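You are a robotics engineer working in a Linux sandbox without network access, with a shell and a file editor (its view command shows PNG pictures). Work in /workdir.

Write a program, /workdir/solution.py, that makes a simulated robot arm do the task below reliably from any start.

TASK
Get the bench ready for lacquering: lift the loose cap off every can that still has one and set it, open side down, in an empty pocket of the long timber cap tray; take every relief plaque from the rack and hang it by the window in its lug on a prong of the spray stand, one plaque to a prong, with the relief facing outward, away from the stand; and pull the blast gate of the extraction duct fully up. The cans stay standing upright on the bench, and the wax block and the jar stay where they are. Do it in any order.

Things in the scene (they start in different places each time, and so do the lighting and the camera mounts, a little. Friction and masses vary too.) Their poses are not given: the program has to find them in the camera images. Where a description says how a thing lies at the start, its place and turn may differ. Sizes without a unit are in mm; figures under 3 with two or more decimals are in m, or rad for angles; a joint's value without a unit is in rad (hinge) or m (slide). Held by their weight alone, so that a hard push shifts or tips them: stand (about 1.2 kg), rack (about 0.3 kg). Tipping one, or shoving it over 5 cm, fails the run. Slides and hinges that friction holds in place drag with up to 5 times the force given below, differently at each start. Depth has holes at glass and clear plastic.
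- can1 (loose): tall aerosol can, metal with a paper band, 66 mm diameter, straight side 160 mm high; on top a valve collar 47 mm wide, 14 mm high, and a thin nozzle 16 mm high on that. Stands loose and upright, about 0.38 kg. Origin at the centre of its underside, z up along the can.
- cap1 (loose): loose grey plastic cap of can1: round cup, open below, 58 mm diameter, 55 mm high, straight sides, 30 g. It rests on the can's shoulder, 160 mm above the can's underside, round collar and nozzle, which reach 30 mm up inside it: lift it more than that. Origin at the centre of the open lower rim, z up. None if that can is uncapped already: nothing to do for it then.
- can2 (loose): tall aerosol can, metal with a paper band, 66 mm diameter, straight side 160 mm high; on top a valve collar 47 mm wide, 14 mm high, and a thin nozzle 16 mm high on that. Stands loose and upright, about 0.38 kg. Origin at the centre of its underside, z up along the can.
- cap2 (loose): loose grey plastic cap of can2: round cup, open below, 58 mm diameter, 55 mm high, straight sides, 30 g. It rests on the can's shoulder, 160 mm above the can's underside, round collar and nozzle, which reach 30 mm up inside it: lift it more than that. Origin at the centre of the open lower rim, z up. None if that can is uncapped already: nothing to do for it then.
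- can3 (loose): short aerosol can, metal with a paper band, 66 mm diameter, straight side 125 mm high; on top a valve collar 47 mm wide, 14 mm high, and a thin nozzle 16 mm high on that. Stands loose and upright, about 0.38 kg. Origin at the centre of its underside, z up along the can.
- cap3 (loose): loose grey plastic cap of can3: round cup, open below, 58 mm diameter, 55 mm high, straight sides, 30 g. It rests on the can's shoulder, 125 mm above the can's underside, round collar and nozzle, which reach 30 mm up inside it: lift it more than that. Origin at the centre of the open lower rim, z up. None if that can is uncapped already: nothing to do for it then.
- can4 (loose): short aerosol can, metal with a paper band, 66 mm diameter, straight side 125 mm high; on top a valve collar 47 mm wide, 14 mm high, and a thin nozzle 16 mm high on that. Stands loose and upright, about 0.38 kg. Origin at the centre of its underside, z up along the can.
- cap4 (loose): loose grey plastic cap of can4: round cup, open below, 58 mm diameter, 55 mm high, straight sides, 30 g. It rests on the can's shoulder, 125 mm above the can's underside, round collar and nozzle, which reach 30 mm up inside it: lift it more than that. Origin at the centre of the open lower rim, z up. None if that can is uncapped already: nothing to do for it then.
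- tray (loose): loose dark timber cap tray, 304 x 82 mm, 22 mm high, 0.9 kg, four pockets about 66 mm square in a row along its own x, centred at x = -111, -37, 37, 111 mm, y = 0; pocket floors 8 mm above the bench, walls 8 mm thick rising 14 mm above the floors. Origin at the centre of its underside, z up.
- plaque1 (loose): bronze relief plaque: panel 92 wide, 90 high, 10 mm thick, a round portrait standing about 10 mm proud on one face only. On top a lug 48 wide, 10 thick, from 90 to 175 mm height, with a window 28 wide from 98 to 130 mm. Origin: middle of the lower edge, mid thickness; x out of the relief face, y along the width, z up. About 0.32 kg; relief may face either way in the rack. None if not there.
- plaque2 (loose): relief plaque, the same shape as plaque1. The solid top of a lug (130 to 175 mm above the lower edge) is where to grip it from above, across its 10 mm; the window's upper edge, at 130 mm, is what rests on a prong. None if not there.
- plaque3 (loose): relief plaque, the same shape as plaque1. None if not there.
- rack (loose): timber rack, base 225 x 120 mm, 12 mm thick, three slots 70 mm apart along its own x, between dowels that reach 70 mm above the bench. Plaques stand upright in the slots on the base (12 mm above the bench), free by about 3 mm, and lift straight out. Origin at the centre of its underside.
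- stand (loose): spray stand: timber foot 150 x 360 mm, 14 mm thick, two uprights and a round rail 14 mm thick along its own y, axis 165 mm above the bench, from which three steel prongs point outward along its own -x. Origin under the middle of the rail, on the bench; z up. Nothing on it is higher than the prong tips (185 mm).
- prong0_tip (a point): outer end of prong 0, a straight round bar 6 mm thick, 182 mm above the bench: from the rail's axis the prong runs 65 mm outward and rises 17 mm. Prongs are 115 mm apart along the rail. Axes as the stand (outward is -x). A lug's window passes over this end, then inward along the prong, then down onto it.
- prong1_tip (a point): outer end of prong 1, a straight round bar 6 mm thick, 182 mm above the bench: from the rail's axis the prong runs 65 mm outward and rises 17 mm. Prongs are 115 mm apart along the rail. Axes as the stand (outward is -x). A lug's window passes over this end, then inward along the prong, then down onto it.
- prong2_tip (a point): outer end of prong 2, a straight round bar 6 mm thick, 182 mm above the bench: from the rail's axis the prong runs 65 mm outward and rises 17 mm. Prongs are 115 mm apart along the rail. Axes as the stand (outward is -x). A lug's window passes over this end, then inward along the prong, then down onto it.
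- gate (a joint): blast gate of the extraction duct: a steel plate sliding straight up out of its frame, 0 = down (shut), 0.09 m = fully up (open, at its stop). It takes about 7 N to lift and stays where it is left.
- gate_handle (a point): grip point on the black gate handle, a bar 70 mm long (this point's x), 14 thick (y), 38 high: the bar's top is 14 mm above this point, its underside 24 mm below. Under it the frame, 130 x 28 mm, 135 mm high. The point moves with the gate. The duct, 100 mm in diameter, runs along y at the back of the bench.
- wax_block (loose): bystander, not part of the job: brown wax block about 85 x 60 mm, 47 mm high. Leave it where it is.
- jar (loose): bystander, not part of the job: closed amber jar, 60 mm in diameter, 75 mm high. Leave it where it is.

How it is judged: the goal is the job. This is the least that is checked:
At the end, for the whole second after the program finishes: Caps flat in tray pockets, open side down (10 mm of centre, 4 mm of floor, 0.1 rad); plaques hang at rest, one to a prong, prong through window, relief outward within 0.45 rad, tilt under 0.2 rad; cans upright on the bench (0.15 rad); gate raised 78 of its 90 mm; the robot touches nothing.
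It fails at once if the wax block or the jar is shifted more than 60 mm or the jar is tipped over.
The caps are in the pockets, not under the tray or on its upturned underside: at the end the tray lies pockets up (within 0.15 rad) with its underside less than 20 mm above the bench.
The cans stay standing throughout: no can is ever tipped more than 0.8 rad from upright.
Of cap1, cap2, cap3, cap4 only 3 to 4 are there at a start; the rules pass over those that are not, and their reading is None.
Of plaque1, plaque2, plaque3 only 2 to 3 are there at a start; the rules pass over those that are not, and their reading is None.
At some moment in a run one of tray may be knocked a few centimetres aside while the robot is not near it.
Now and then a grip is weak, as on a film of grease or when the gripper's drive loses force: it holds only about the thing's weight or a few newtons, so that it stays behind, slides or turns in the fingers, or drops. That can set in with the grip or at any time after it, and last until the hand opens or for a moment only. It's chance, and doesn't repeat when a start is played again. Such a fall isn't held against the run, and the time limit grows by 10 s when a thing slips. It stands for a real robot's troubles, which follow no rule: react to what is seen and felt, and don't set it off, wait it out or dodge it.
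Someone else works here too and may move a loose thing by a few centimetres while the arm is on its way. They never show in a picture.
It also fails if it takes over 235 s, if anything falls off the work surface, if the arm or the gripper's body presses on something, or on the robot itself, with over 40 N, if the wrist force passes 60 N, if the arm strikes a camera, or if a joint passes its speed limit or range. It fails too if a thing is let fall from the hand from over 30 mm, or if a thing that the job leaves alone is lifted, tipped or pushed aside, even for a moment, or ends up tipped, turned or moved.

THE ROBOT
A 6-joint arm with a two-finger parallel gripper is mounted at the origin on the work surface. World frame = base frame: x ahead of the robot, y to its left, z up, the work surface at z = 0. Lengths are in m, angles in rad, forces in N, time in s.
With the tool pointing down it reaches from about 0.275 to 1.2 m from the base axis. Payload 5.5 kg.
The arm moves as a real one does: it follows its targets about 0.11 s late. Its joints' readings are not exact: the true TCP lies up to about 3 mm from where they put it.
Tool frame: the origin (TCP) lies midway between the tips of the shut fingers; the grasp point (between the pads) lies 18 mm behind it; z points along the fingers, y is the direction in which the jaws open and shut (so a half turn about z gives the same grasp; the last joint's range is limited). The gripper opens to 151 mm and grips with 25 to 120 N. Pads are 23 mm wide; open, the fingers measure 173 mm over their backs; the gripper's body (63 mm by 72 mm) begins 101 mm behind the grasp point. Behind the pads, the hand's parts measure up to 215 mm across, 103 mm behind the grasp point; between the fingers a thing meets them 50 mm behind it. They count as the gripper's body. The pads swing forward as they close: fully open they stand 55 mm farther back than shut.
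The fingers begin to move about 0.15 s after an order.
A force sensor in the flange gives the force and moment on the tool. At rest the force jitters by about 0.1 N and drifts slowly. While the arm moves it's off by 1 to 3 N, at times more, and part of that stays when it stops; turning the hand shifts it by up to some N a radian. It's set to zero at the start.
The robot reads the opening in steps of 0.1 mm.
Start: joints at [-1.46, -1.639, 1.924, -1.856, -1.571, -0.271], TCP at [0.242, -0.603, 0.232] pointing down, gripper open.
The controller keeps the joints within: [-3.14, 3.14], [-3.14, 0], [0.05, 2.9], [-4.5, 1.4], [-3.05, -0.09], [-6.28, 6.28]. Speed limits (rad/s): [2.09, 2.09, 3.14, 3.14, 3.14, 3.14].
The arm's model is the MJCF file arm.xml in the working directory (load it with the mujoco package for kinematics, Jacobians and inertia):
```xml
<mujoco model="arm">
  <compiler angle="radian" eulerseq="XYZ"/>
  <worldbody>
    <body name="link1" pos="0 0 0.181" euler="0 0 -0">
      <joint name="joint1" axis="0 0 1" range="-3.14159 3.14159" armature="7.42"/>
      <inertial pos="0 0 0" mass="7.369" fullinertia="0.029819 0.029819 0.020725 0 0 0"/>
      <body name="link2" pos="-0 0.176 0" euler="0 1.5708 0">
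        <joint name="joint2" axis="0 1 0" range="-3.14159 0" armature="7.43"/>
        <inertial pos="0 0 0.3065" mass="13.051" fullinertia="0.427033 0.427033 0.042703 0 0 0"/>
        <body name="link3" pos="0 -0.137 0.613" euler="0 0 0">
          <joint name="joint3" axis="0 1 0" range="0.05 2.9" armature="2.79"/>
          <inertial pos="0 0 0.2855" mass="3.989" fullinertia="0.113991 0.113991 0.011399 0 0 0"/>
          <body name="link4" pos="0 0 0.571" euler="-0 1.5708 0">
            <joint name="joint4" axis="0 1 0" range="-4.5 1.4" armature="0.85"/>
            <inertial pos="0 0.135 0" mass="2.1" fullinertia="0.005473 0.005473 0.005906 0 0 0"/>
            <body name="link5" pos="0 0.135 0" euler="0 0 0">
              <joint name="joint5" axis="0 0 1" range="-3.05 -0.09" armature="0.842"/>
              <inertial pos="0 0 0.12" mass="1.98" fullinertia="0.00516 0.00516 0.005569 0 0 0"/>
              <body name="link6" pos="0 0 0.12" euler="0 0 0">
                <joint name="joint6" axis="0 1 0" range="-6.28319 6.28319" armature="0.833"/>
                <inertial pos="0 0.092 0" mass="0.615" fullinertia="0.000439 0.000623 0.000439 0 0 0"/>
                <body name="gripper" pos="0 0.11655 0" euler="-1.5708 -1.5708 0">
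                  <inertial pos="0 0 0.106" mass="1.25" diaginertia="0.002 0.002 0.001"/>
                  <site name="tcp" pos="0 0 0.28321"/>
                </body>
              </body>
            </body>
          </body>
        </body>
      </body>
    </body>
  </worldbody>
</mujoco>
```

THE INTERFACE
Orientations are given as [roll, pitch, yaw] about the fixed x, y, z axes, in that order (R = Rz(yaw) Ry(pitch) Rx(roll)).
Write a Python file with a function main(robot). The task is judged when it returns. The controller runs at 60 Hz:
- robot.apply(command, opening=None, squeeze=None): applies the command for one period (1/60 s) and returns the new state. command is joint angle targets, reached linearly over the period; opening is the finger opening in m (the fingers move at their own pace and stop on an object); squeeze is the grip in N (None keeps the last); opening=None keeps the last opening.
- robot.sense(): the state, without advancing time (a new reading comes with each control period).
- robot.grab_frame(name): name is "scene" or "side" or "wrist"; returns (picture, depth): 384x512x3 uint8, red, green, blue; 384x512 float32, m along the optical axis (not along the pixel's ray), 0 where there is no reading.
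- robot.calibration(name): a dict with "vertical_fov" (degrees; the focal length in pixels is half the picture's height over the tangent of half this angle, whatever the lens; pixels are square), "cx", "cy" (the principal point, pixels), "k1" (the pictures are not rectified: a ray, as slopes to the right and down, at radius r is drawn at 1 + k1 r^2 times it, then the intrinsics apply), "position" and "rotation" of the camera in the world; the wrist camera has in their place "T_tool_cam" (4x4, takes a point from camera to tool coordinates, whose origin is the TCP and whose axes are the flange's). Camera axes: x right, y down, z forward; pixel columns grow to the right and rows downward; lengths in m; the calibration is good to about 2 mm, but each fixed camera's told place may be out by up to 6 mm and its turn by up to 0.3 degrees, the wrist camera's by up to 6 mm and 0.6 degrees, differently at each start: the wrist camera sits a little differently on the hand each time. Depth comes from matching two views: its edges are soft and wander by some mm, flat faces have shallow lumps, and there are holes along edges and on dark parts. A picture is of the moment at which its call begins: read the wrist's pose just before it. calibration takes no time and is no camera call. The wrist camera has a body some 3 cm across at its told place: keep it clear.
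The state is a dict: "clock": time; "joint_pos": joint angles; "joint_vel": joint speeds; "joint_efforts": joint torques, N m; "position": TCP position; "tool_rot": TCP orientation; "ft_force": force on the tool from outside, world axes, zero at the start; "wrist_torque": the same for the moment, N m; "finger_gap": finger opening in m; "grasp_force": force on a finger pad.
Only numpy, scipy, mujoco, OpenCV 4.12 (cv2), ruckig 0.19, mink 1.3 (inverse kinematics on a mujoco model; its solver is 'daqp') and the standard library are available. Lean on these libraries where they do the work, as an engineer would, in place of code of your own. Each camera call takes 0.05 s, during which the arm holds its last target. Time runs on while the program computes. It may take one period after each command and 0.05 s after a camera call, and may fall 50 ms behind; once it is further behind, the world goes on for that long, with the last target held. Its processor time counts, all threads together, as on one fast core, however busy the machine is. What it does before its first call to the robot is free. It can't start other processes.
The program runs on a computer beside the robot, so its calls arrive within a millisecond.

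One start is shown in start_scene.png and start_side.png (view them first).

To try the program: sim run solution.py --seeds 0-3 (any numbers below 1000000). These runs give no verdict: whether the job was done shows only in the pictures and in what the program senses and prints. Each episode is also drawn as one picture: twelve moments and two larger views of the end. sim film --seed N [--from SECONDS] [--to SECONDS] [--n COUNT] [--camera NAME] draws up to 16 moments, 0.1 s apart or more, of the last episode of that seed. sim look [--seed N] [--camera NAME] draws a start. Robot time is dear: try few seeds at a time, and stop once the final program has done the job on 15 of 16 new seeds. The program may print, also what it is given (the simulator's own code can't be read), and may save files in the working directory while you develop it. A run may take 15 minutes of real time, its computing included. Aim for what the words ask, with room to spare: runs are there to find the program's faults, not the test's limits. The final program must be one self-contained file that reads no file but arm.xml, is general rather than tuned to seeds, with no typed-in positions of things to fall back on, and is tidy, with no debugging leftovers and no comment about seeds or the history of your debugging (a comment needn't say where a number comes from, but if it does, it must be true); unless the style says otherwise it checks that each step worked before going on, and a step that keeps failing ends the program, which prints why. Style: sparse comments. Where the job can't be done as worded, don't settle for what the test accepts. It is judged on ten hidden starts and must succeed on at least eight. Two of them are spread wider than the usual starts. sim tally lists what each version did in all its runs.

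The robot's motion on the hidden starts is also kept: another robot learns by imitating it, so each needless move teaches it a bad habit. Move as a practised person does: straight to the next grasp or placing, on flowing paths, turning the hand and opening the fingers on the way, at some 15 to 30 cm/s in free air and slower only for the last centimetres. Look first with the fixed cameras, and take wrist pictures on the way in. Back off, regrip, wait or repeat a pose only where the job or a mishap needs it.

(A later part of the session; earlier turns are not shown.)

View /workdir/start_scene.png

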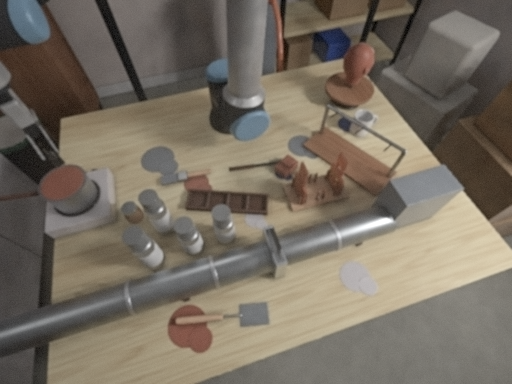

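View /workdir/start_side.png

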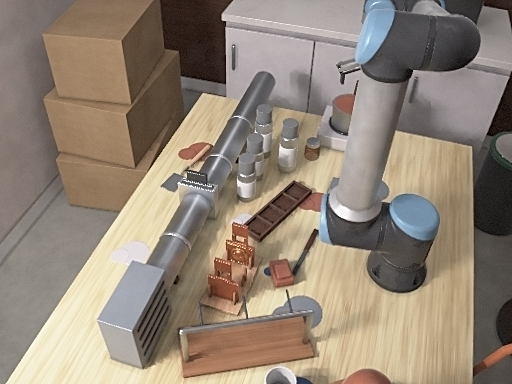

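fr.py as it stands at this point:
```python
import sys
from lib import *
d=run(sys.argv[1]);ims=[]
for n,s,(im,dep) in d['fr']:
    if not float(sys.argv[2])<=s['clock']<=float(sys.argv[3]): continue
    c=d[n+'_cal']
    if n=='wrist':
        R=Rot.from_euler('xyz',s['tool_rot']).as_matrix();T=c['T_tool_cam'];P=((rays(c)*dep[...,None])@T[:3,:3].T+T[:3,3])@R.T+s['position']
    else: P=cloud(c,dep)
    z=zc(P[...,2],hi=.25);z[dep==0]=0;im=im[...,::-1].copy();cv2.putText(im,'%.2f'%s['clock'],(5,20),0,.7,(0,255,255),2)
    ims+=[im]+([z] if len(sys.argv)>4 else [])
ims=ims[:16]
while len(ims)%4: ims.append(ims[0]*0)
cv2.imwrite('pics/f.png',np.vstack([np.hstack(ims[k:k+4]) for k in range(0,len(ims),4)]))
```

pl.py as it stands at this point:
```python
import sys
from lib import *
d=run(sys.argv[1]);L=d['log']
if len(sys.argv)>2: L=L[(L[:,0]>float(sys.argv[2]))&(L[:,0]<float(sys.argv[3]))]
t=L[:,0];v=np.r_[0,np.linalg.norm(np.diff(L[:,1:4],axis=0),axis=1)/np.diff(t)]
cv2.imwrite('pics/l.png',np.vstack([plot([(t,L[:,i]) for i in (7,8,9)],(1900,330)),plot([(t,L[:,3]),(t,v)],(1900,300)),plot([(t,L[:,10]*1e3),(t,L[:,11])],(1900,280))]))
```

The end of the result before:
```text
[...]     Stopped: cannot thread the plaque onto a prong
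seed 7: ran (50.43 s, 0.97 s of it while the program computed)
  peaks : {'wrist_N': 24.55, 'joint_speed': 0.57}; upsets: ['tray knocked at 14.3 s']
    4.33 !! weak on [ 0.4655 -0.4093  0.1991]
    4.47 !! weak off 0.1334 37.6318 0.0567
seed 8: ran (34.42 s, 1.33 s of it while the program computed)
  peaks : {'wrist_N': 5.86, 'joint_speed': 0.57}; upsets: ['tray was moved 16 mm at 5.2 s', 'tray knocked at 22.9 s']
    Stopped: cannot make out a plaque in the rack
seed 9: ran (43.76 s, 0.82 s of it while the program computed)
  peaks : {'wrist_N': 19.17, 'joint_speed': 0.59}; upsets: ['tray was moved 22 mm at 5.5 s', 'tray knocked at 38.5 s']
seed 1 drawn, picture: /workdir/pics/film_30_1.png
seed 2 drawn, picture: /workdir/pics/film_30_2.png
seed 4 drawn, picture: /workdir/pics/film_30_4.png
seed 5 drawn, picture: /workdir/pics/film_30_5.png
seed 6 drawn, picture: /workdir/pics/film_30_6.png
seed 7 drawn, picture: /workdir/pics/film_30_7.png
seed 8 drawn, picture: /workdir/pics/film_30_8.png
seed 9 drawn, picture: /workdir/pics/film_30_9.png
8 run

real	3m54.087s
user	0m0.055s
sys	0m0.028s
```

```bash
cd /workdir; for s in 4 5 6 8; do echo == $s; awk '/plaques/{p=1} p' runs/$s.txt | cut -c1-230; done; python fr.py 4 36 50 z; cp pics/f.png pics/g.png; python fr.py 8 30 50 z
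```

View /workdir/pics/g.png

View /workdir/pics/f.png

```text
== 4
35.88 plaques [Plaque(pose=array([0.4585, 0.2825, 1.5089]), relief=-1.0), Plaque(pose=array([0.4547, 0.2149, 1.523 ]), relief=0.0)]
37.45 grip 0.0081 45.6367
37.45 travel [ 0.4585  0.2825  0.157  -0.0619  0.    ] [0.405  0.3464 0.225  0.6445 0.    ] 0.0850 -0.0150 -0.4996 -1.0962
38.90 hold -0.0042 -0.0016 -0.0007
38.90 stand [0.3485 0.4322 2.1909] 79 79 2379 2421
40.77 landed True [-0.0002 -0.0001 -0.0015]
41.23 plaques []
41.23 travel [0.3691 0.404  0.1936 0.6201 0.    ] [ 0.4382  0.2884  0.242  -0.0477  0.    ] 0.0554 -0.0069 -0.3786 -0.8825
42.49 plaques [Plaque(pose=array([0.4548, 0.2175, 1.4975]), relief=1.0)]
44.14 grip 0.0079 47.0958
44.14 travel [ 0.4548  0.2175  0.157  -0.0733  0.    ] [ 0.3188  0.2758  0.225  -2.5215  0.    ] 0.0850 -0.0133 -0.4996 -1.9545
46.46 hold 0.0157 -0.0039 0.0004
46.46 stand [0.3456 0.4269 2.2017] 5 14 1243 1250
46.46 stand [0.3455 0.427  2.2044] 5 14 1244 1250
46.46 travel [ 0.3188  0.2758  0.225  -2.5215  0.    ] [ 0.3191  0.276   0.2289 -2.5215  0.    ] 0.0000 0.0000 -0.0075 -0.1261
46.58 hold 0.0157 0.0000 0.0002
46.58 stand [0.3455 0.4273 2.2053] 23 28 1349 1364
46.58 stand [0.3454 0.4272 2.2071] 23 28 1349 1365
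46.58 travel [ 0.3191  0.276   0.2289 -2.5215  0.    ] [ 0.3193  0.2762  0.2289 -2.5215  0.    ] 0.0000 0.0000 -0.0075 -0.0549
46.72 hold 0.0153 0.0002 0.0000
46.72 stand [0.3454 0.4273 2.2044] 20 21 1388 1394
46.72 stand [0.3454 0.4272 2.2044] 20 21 1390 1396
46.72 travel [ 0.3193  0.2762  0.2289 -2.5215  0.    ] [ 0.3193  0.2762  0.2287 -2.5215  0.    ] 0.0000 0.0000 -0.0075 -0.0509
46.85 hold 0.0146 -0.0002 -0.0002
46.85 stand [0.3453 0.4271 2.2017] 11 21 1382 1383
46.85 stand [0.3453 0.4271 2.2044] 12 21 1383 1384
== 5
27.43 plaques [Plaque(pose=array([0.5546, 0.1323, 1.6068]), relief=1.0), Plaque(pose=array([0.5566, 0.0641, 1.6277]), relief=0.0)]
29.01 grip 0.0081 45.4740
29.01 travel [0.5546 0.1323 0.157  0.036  0.    ] [ 0.4851  0.2011  0.225  -2.7231  0.    ] 0.0850 -0.0150 -0.4996 -2.2987
31.61 !! hold 0.0063 -0.0042 -0.0005
31.61 stand [0.4501 0.2979 1.983 ] 99 99 3065 3105
33.19 landed True [-0.0002 -0.      0.0023]
33.67 plaques []
33.67 travel [ 0.4634  0.2656  0.2    -2.7294  0.    ] [ 0.5738  0.1141  0.242  -3.0847  0.    ] 0.0489 -0.0069 -0.3487 -1.0473
35.16 plaques [Plaque(pose=array([0.5519, 0.0662, 1.598 ]), relief=1.0)]
36.74 grip 0.0081 46.5238
36.74 travel [ 0.5519  0.0662  0.157  -3.1144  0.    ] [0.5995 0.2432 0.225  0.4122 0.    ] 0.0850 -0.0491 -0.4996 -2.7535
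40.04 hold -0.0120 -0.0014 -0.0018
40.04 stand [0.4537 0.3034 1.9613] 0 16 1113 1118
40.04 stand [0.454  0.3031 1.9636] 0 16 1113 1118
40.04 travel [0.5995 0.2432 0.225  0.4122 0.    ] [0.6011 0.2439 0.2263 0.4122 0.    ] 0.0498 -0.0485 -0.2772 -0.3681
41.05 hold -0.0052 0.0000 -0.0007
41.05 stand [0.4541 0.3038 1.9595] 2 18 1077 1080
41.05 stand [0.4537 0.3038 1.9609] 4 18 1074 1077
41.05 travel [0.6011 0.2439 0.2263 0.4122 0.    ] [0.6017 0.2442 0.2263 0.4122 0.    ] 0.0485 -0.0485 -0.2745 -0.3409
41.93 hold 0.0019 -0.0000 0.0006
41.93 stand [0.4555 0.3038 1.9658] 0 4 1091 1093
41.93 stand [0.4951 0.3194 1.9806] 0 4 1297 1299
41.93 travel [0.6017 0.2442 0.2263 0.4122 0.    ] [0.6012 0.244  0.2263 0.4122 0.    ] 0.0485 -0.0485 -0.2747 -0.3364
42.80 hold -0.0049 0.0000 0.0001
42.80 stand [0.4541 0.3031 1.9658] 4 18 1044 1051
42.80 stand [0.4536 0.3033 1.9609] 7 18 1039 1046
== 6
20.48 plaques [Plaque(pose=array([0.558 , 0.0088, 1.4968]), relief=1.0), Plaque(pose=array([0.5647, 0.1441, 1.5227]), relief=-1.0), Plaque(pose=array([0.5623, 0.0766, 1.5276]), relief=0.0)]
22.05 grip 0.0081 46.3811
22.05 travel [ 0.5647  0.1441  0.157  -0.0481  0.    ] [0.5078 0.2176 0.225  0.5059 0.    ] 0.0850 -0.0147 -0.4996 -0.9480
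23.32 hold -0.0051 -0.0022 -0.0012
23.32 stand [0.4566 0.3066 2.0415] 118 118 2618 2666
25.22 landed True [-0.0002 -0.     -0.0019]
25.62 plaques []
25.62 travel [0.4733 0.2759 0.1937 0.4707 0.    ] [ 0.5454  0.1487  0.242  -0.0431  0.    ] 0.0552 -0.0069 -0.3780 -0.9236
26.92 plaques [Plaque(pose=array([0.5618, 0.0796, 1.5214]), relief=1.0), Plaque(pose=array([0.5568, 0.0093, 1.5032]), relief=1.0)]
28.57 grip 0.0079 46.8968
28.57 travel [ 0.5618  0.0796  0.157  -0.0494  0.    ] [ 0.404   0.1564  0.225  -2.6709  0.    ] 0.0850 -0.0127 -0.4996 -2.0572
30.98 hold -0.0040 -0.0021 -0.0005
30.98 stand [0.4532 0.3028 2.0568] 24 34 1277 1299
30.98 stand [0.4533 0.3029 2.0586] 31 34 1274 1296
32.99 landed True [-0.0002 -0.     -0.0019]
33.44 plaques []
33.44 travel [ 0.3675  0.2178  0.1937 -2.6538  0.    ] [ 0.5768  0.0079  0.242  -3.2091  0.    ] 0.0552 -0.0069 -0.3780 -1.4800
35.31 plaques [Plaque(pose=array([0.5564, 0.0077, 1.5278]), relief=0.0)]
36.76 grip 0.0081 45.8763
36.76 travel [ 0.5564  0.0077  0.157  -3.1846  0.    ] [0.6065 0.2596 0.225  0.4878 0.    ] 0.0850 -0.0255 -0.4996 -2.6800
39.84 hold -0.0120 -0.0027 -0.0009
39.84 stand [0.4588 0.3081 2.0478] 6 6 1092 1100
39.84 stand [0.4626 0.3106 2.0442] 0 6 1143 1151
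39.84 travel [0.6065 0.2596 0.225  0.4878 0.    ] [0.6073 0.2601 0.2277 0.4878 0.    ] 0.0278 -0.0251 -0.2279 -0.3009
40.19 hold -0.0057 0.0001 -0.0001
40.19 stand [0.4587 0.3083 2.0478] 23 23 1316 1328
40.19 stand [0.4628 0.3087 2.059 ] 2 23 1364 1376
40.19 travel [0.6073 0.2601 0.2277 0.4878 0.    ] [0.6073 0.2601 0.2276 0.4878 0.    ] 0.0250 -0.0251 -0.2202 -0.2532
40.89 hold -0.0124 -0.0001 -0.0001
40.89 stand [0.4586 0.3085 2.0478] 25 25 1216 1226
40.89 stand [0.4615 0.3109 2.0393] 3 25 1263 1274
40.89 travel [0.6073 0.2601 0.2276 0.4878 0.    ] [0.6074 0.2602 0.2277 0.4878 0.    ] 0.0252 -0.0251 -0.2206 -0.2583
41.24 hold -0.0114 0.0001 -0.0005
41.24 stand [0.4586 0.3084 2.0478] 18 18 1307 1324
41.24 stand [0.4628 0.3087 2.059 ] 0 18 1352 1369
== 8
31.12 plaques []
31.12 travel [ 0.188   0.5121  0.242  -2.4066  0.    ] [ 0.188   0.5121  0.242  -2.4066  0.    ] 0.0000 0.0000 -0.0075 -0.0151
31.25 plaques []
31.25 travel [ 0.188   0.5121  0.242  -2.4066  0.    ] [ 0.1075  0.6011  0.242  -2.4066  0.    ] 0.0000 0.0000 -0.0075 -0.4665
32.18 plaques []
32.18 travel [ 0.1075  0.6011  0.242  -2.4066  0.    ] [ 0.188   0.5121  0.242  -2.4066  0.    ] 0.0000 0.0000 -0.0075 -0.4665
33.12 plaques []
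```

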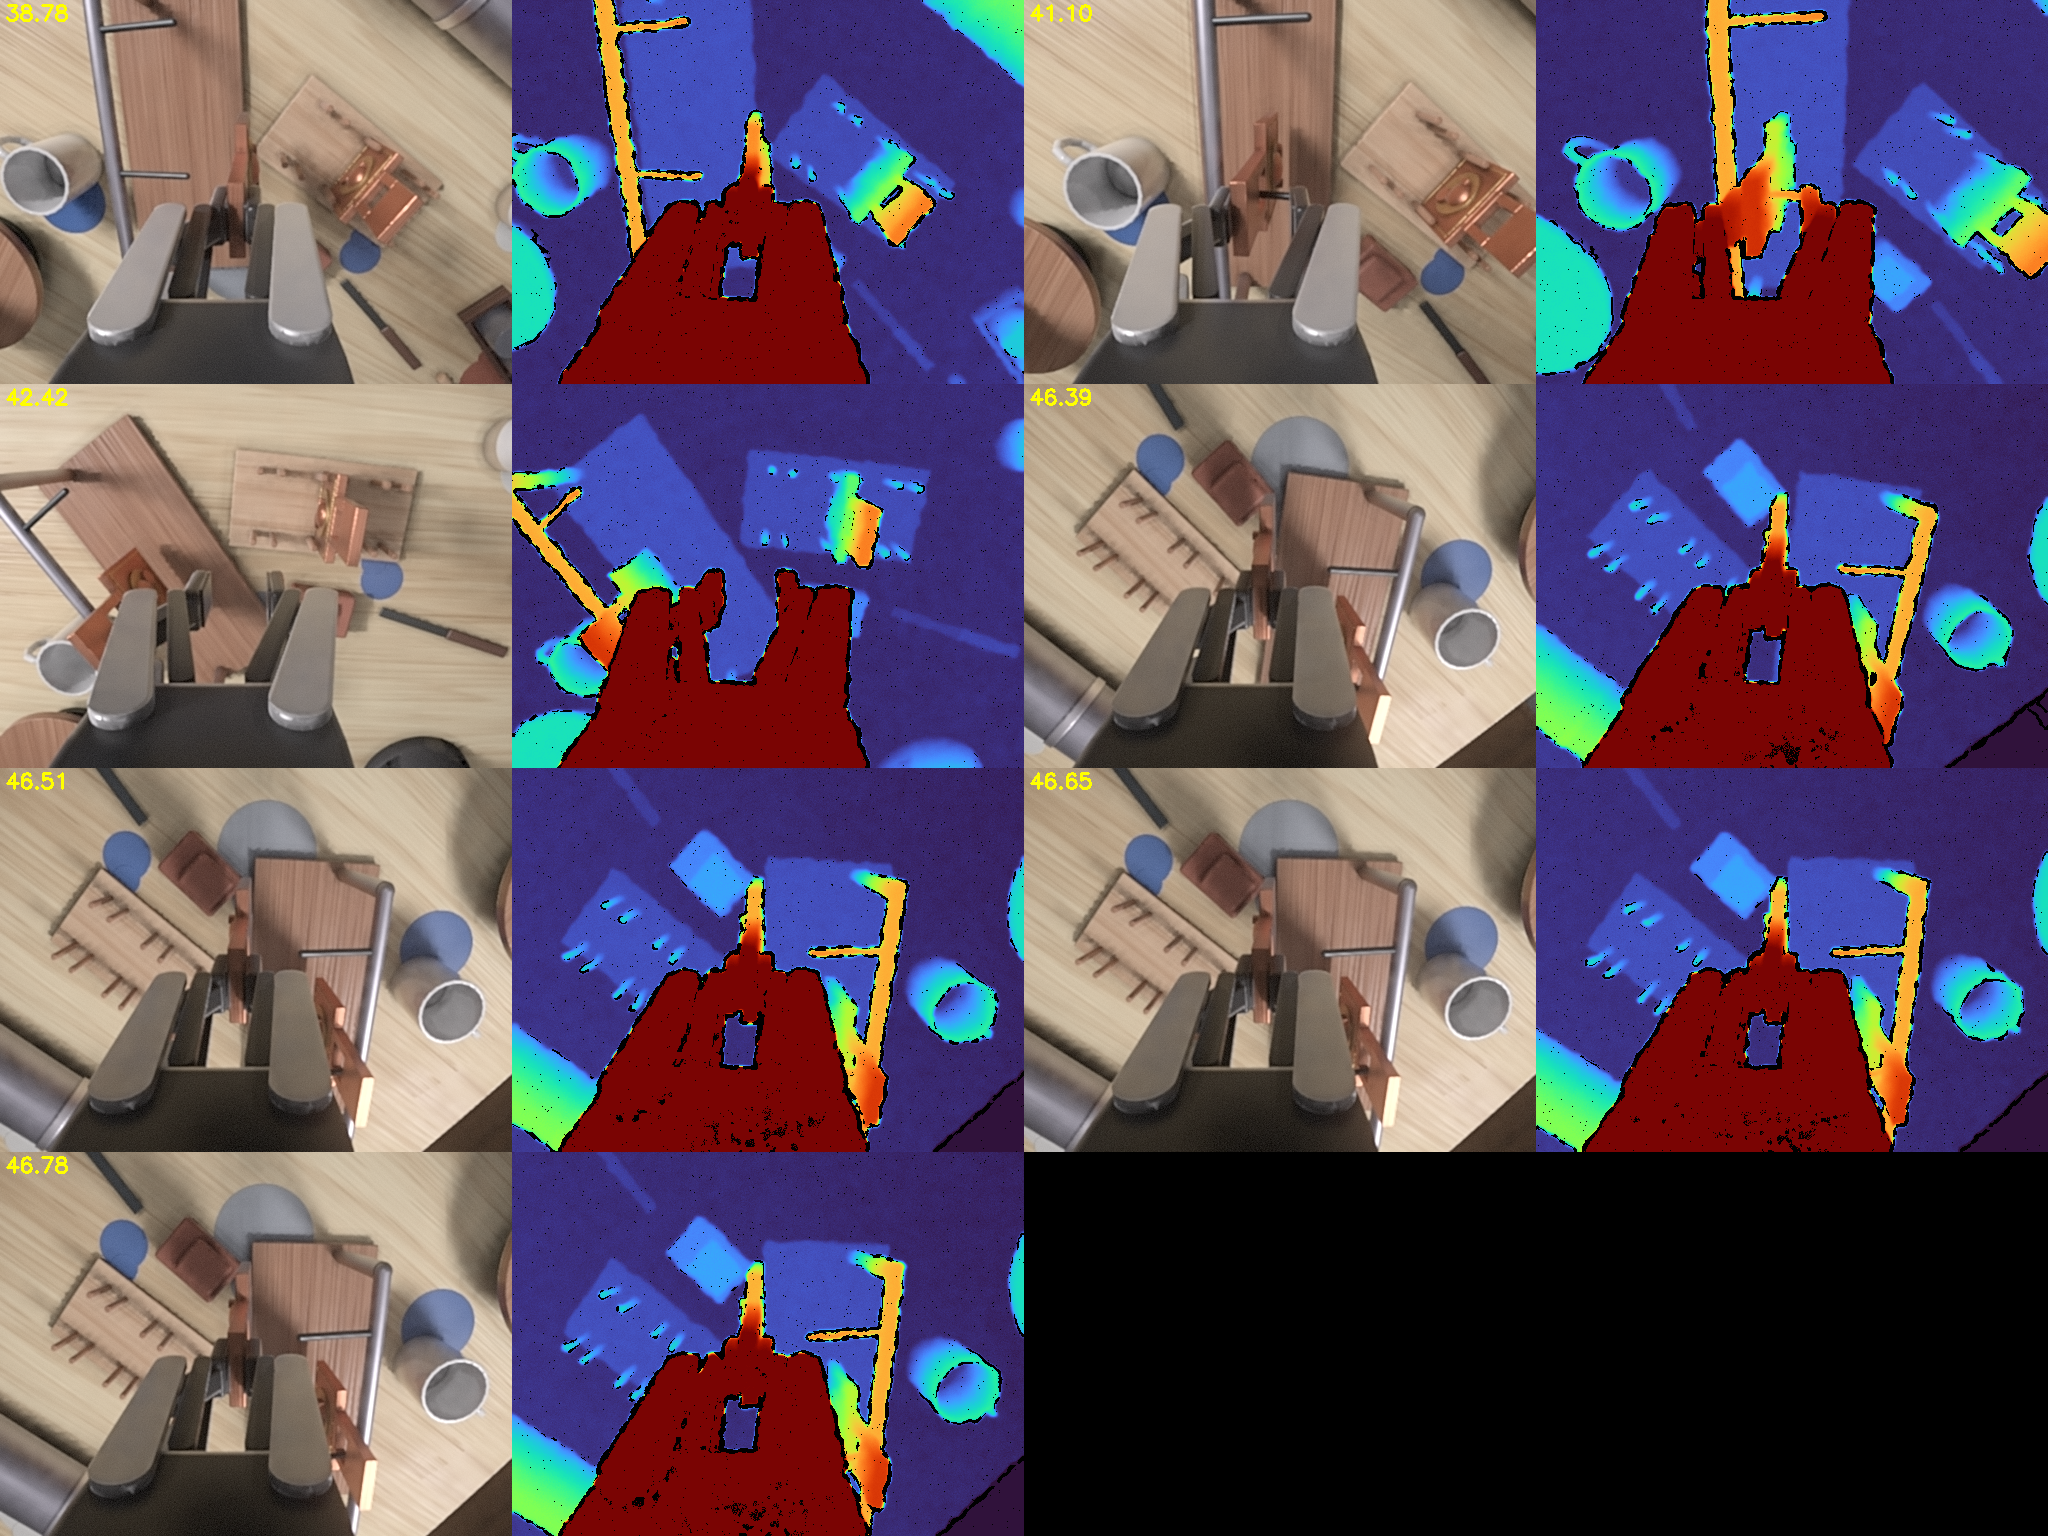

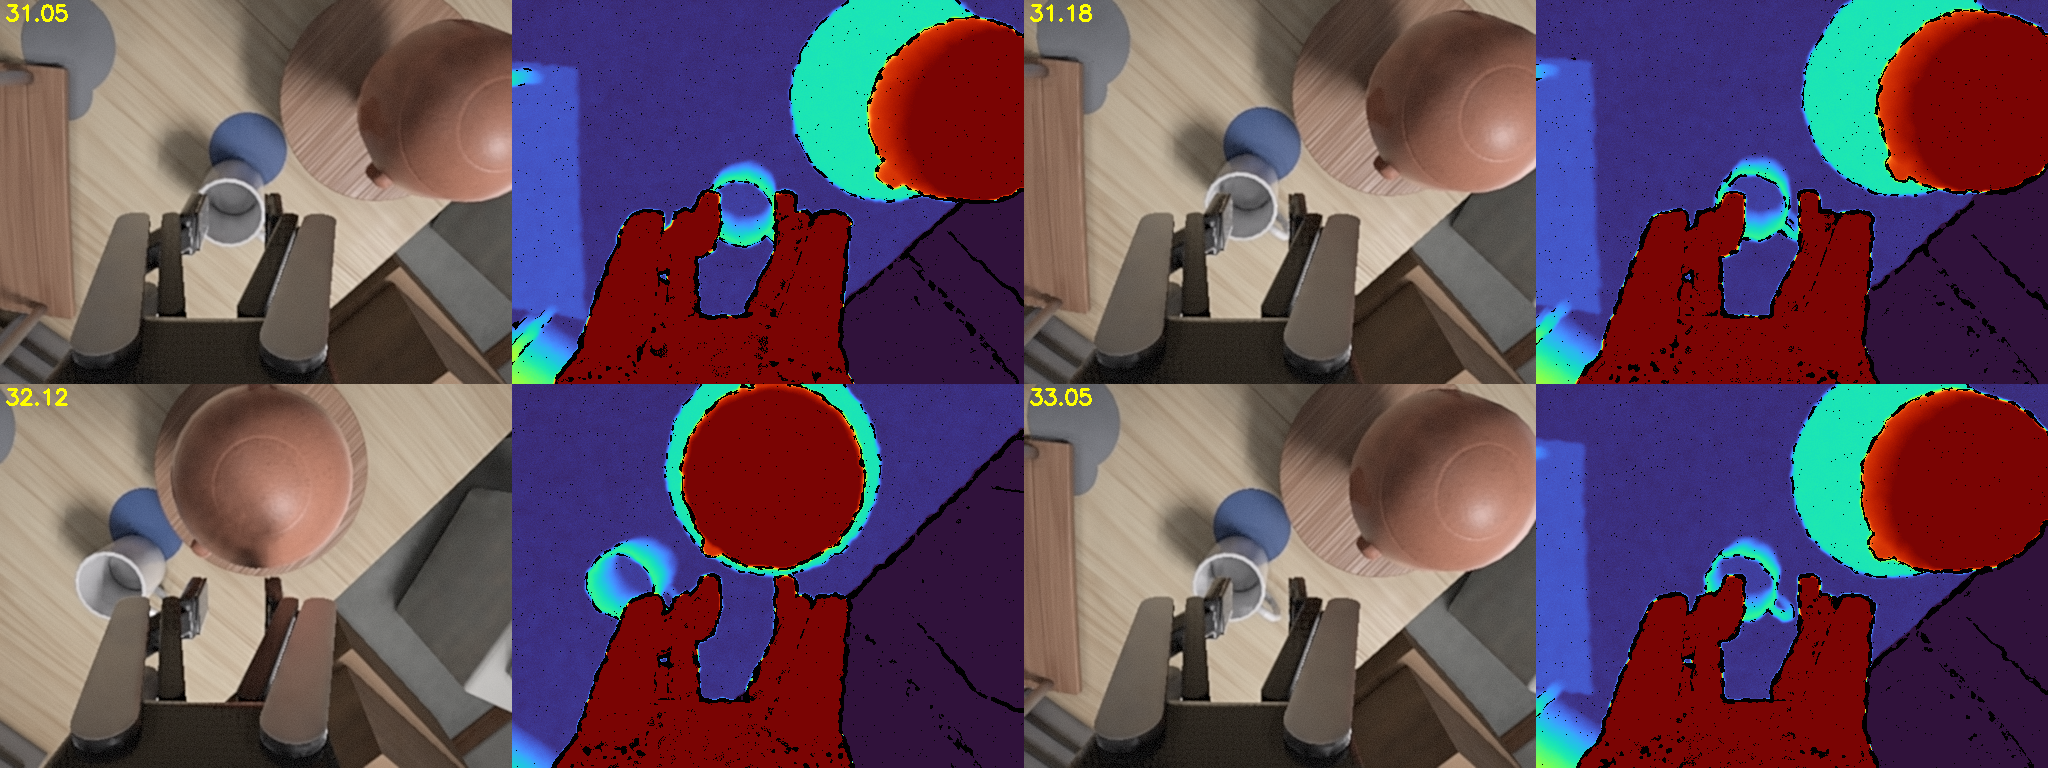

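```bash
cd /workdir; python pl.py 5 14 38; grep -E "hold|landed|gate|handle" runs/{1,2,7,9}.txt | cut -c1-150; sim film --seed 7 --from 41.5 --to 45 --n 16 --camera side; grep -E "landed" runs/7.txt
```

View /workdir/pics/l.png

```text
runs/1.txt:6.18 hold -0.0014 0.0001 -0.0003
runs/1.txt:12.48 hold -0.0021 0.0001 0.0004
runs/1.txt:18.52 hold -0.0021 0.0003 -0.0003
runs/1.txt:31.92 hold -0.0063 -0.0011 -0.0021
runs/1.txt:33.70 landed True [-0.0003 -0.     -0.0006]
runs/1.txt:39.23 hold -0.0023 -0.0008 -0.0001
runs/1.txt:41.07 landed True [-0.0002 -0.     -0.0005]
runs/1.txt:43.65 handle [ 0.6928 -0.0288 -0.0013] 0.1825
runs/1.txt:47.08 gate False -14.7094 [ 0.6926 -0.0283  0.2368]
runs/1.txt:48.23 handle (array([ 0.692 , -0.0288,  0.0053]), 0.26568707823753357)
runs/2.txt:6.39 hold -0.0001 0.0000 0.0007
runs/2.txt:6.80 hold -0.0004 -0.0001 -0.0000
runs/2.txt:12.62 hold 0.0004 0.0001 0.0005
runs/2.txt:23.81 hold 0.0036 -0.0001 0.0002
runs/2.txt:31.00 hold 0.0047 -0.0002 -0.0012
runs/2.txt:32.85 landed True [-0.0002 -0.     -0.0011]
runs/2.txt:39.50 hold -0.0082 -0.0002 -0.0015
runs/2.txt:39.88 hold -0.0014 -0.0001 -0.0006
runs/2.txt:41.75 landed True [-0.0003 -0.0001  0.0001]
runs/2.txt:47.28 hold -0.0046 0.0000 -0.0006
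runs/2.txt:49.03 landed True [-0.0002 -0.      0.0003]
runs/2.txt:51.57 handle [ 0.6902  0.0244 -0.0158] 0.1767
runs/2.txt:55.18 gate False -13.7894 [0.69   0.0249 0.2375]
runs/2.txt:56.40 handle (array([ 0.6913,  0.0248, -0.0342]), 0.2665644586086273)
runs/7.txt:5.15 hold 0.0012 -0.0022 0.0011
runs/7.txt:11.68 hold 0.0040 -0.0001 0.0001
runs/7.txt:18.18 hold -0.0001 -0.0001 0.0006
runs/7.txt:24.16 hold -0.0012 -0.0004 0.0010
runs/7.txt:31.68 hold 0.0072 -0.0002 0.0001
runs/7.txt:33.58 landed True [-0.0002 -0.     -0.0018]
runs/7.txt:39.98 hold -0.0159 -0.0004 -0.0002
runs/7.txt:41.81 landed True [-0.0001 -0.     -0.0002]
runs/7.txt:44.46 handle [ 0.6978  0.0061 -0.0184] 0.1796
runs/7.txt:47.98 gate False -14.6202 [0.6976 0.006  0.237 ]
runs/7.txt:49.12 handle (array([0.699 , 0.0057, 0.    ]), 0.2662607431411743)
runs/9.txt:5.78 hold -0.0030 -0.0001 0.0002
runs/9.txt:6.24 hold -0.0002 0.0000 0.0002
runs/9.txt:12.61 hold -0.0004 0.0002 0.0008
runs/9.txt:18.73 hold 0.0016 0.0002 0.0004
runs/9.txt:26.31 hold -0.0078 -0.0012 0.0002
runs/9.txt:28.24 landed True [-0.0002 -0.     -0.0023]
runs/9.txt:33.61 hold -0.0026 -0.0016 -0.0003
runs/9.txt:35.21 landed True [-0.0003 -0.      0.0027]
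runs/9.txt:37.88 handle [ 0.6865 -0.0128 -0.0355] 0.1784
runs/9.txt:41.31 gate False -8.8746 [ 0.6864 -0.0119  0.2368]
runs/9.txt:42.46 handle (array([ 0.6861, -0.0124, -0.0224]), 0.2655395269393921)
picture: /workdir/pics/part_2_7.png
33.58 landed True [-0.0002 -0.     -0.0018]
41.81 landed True [-0.0001 -0.     -0.0002]
```

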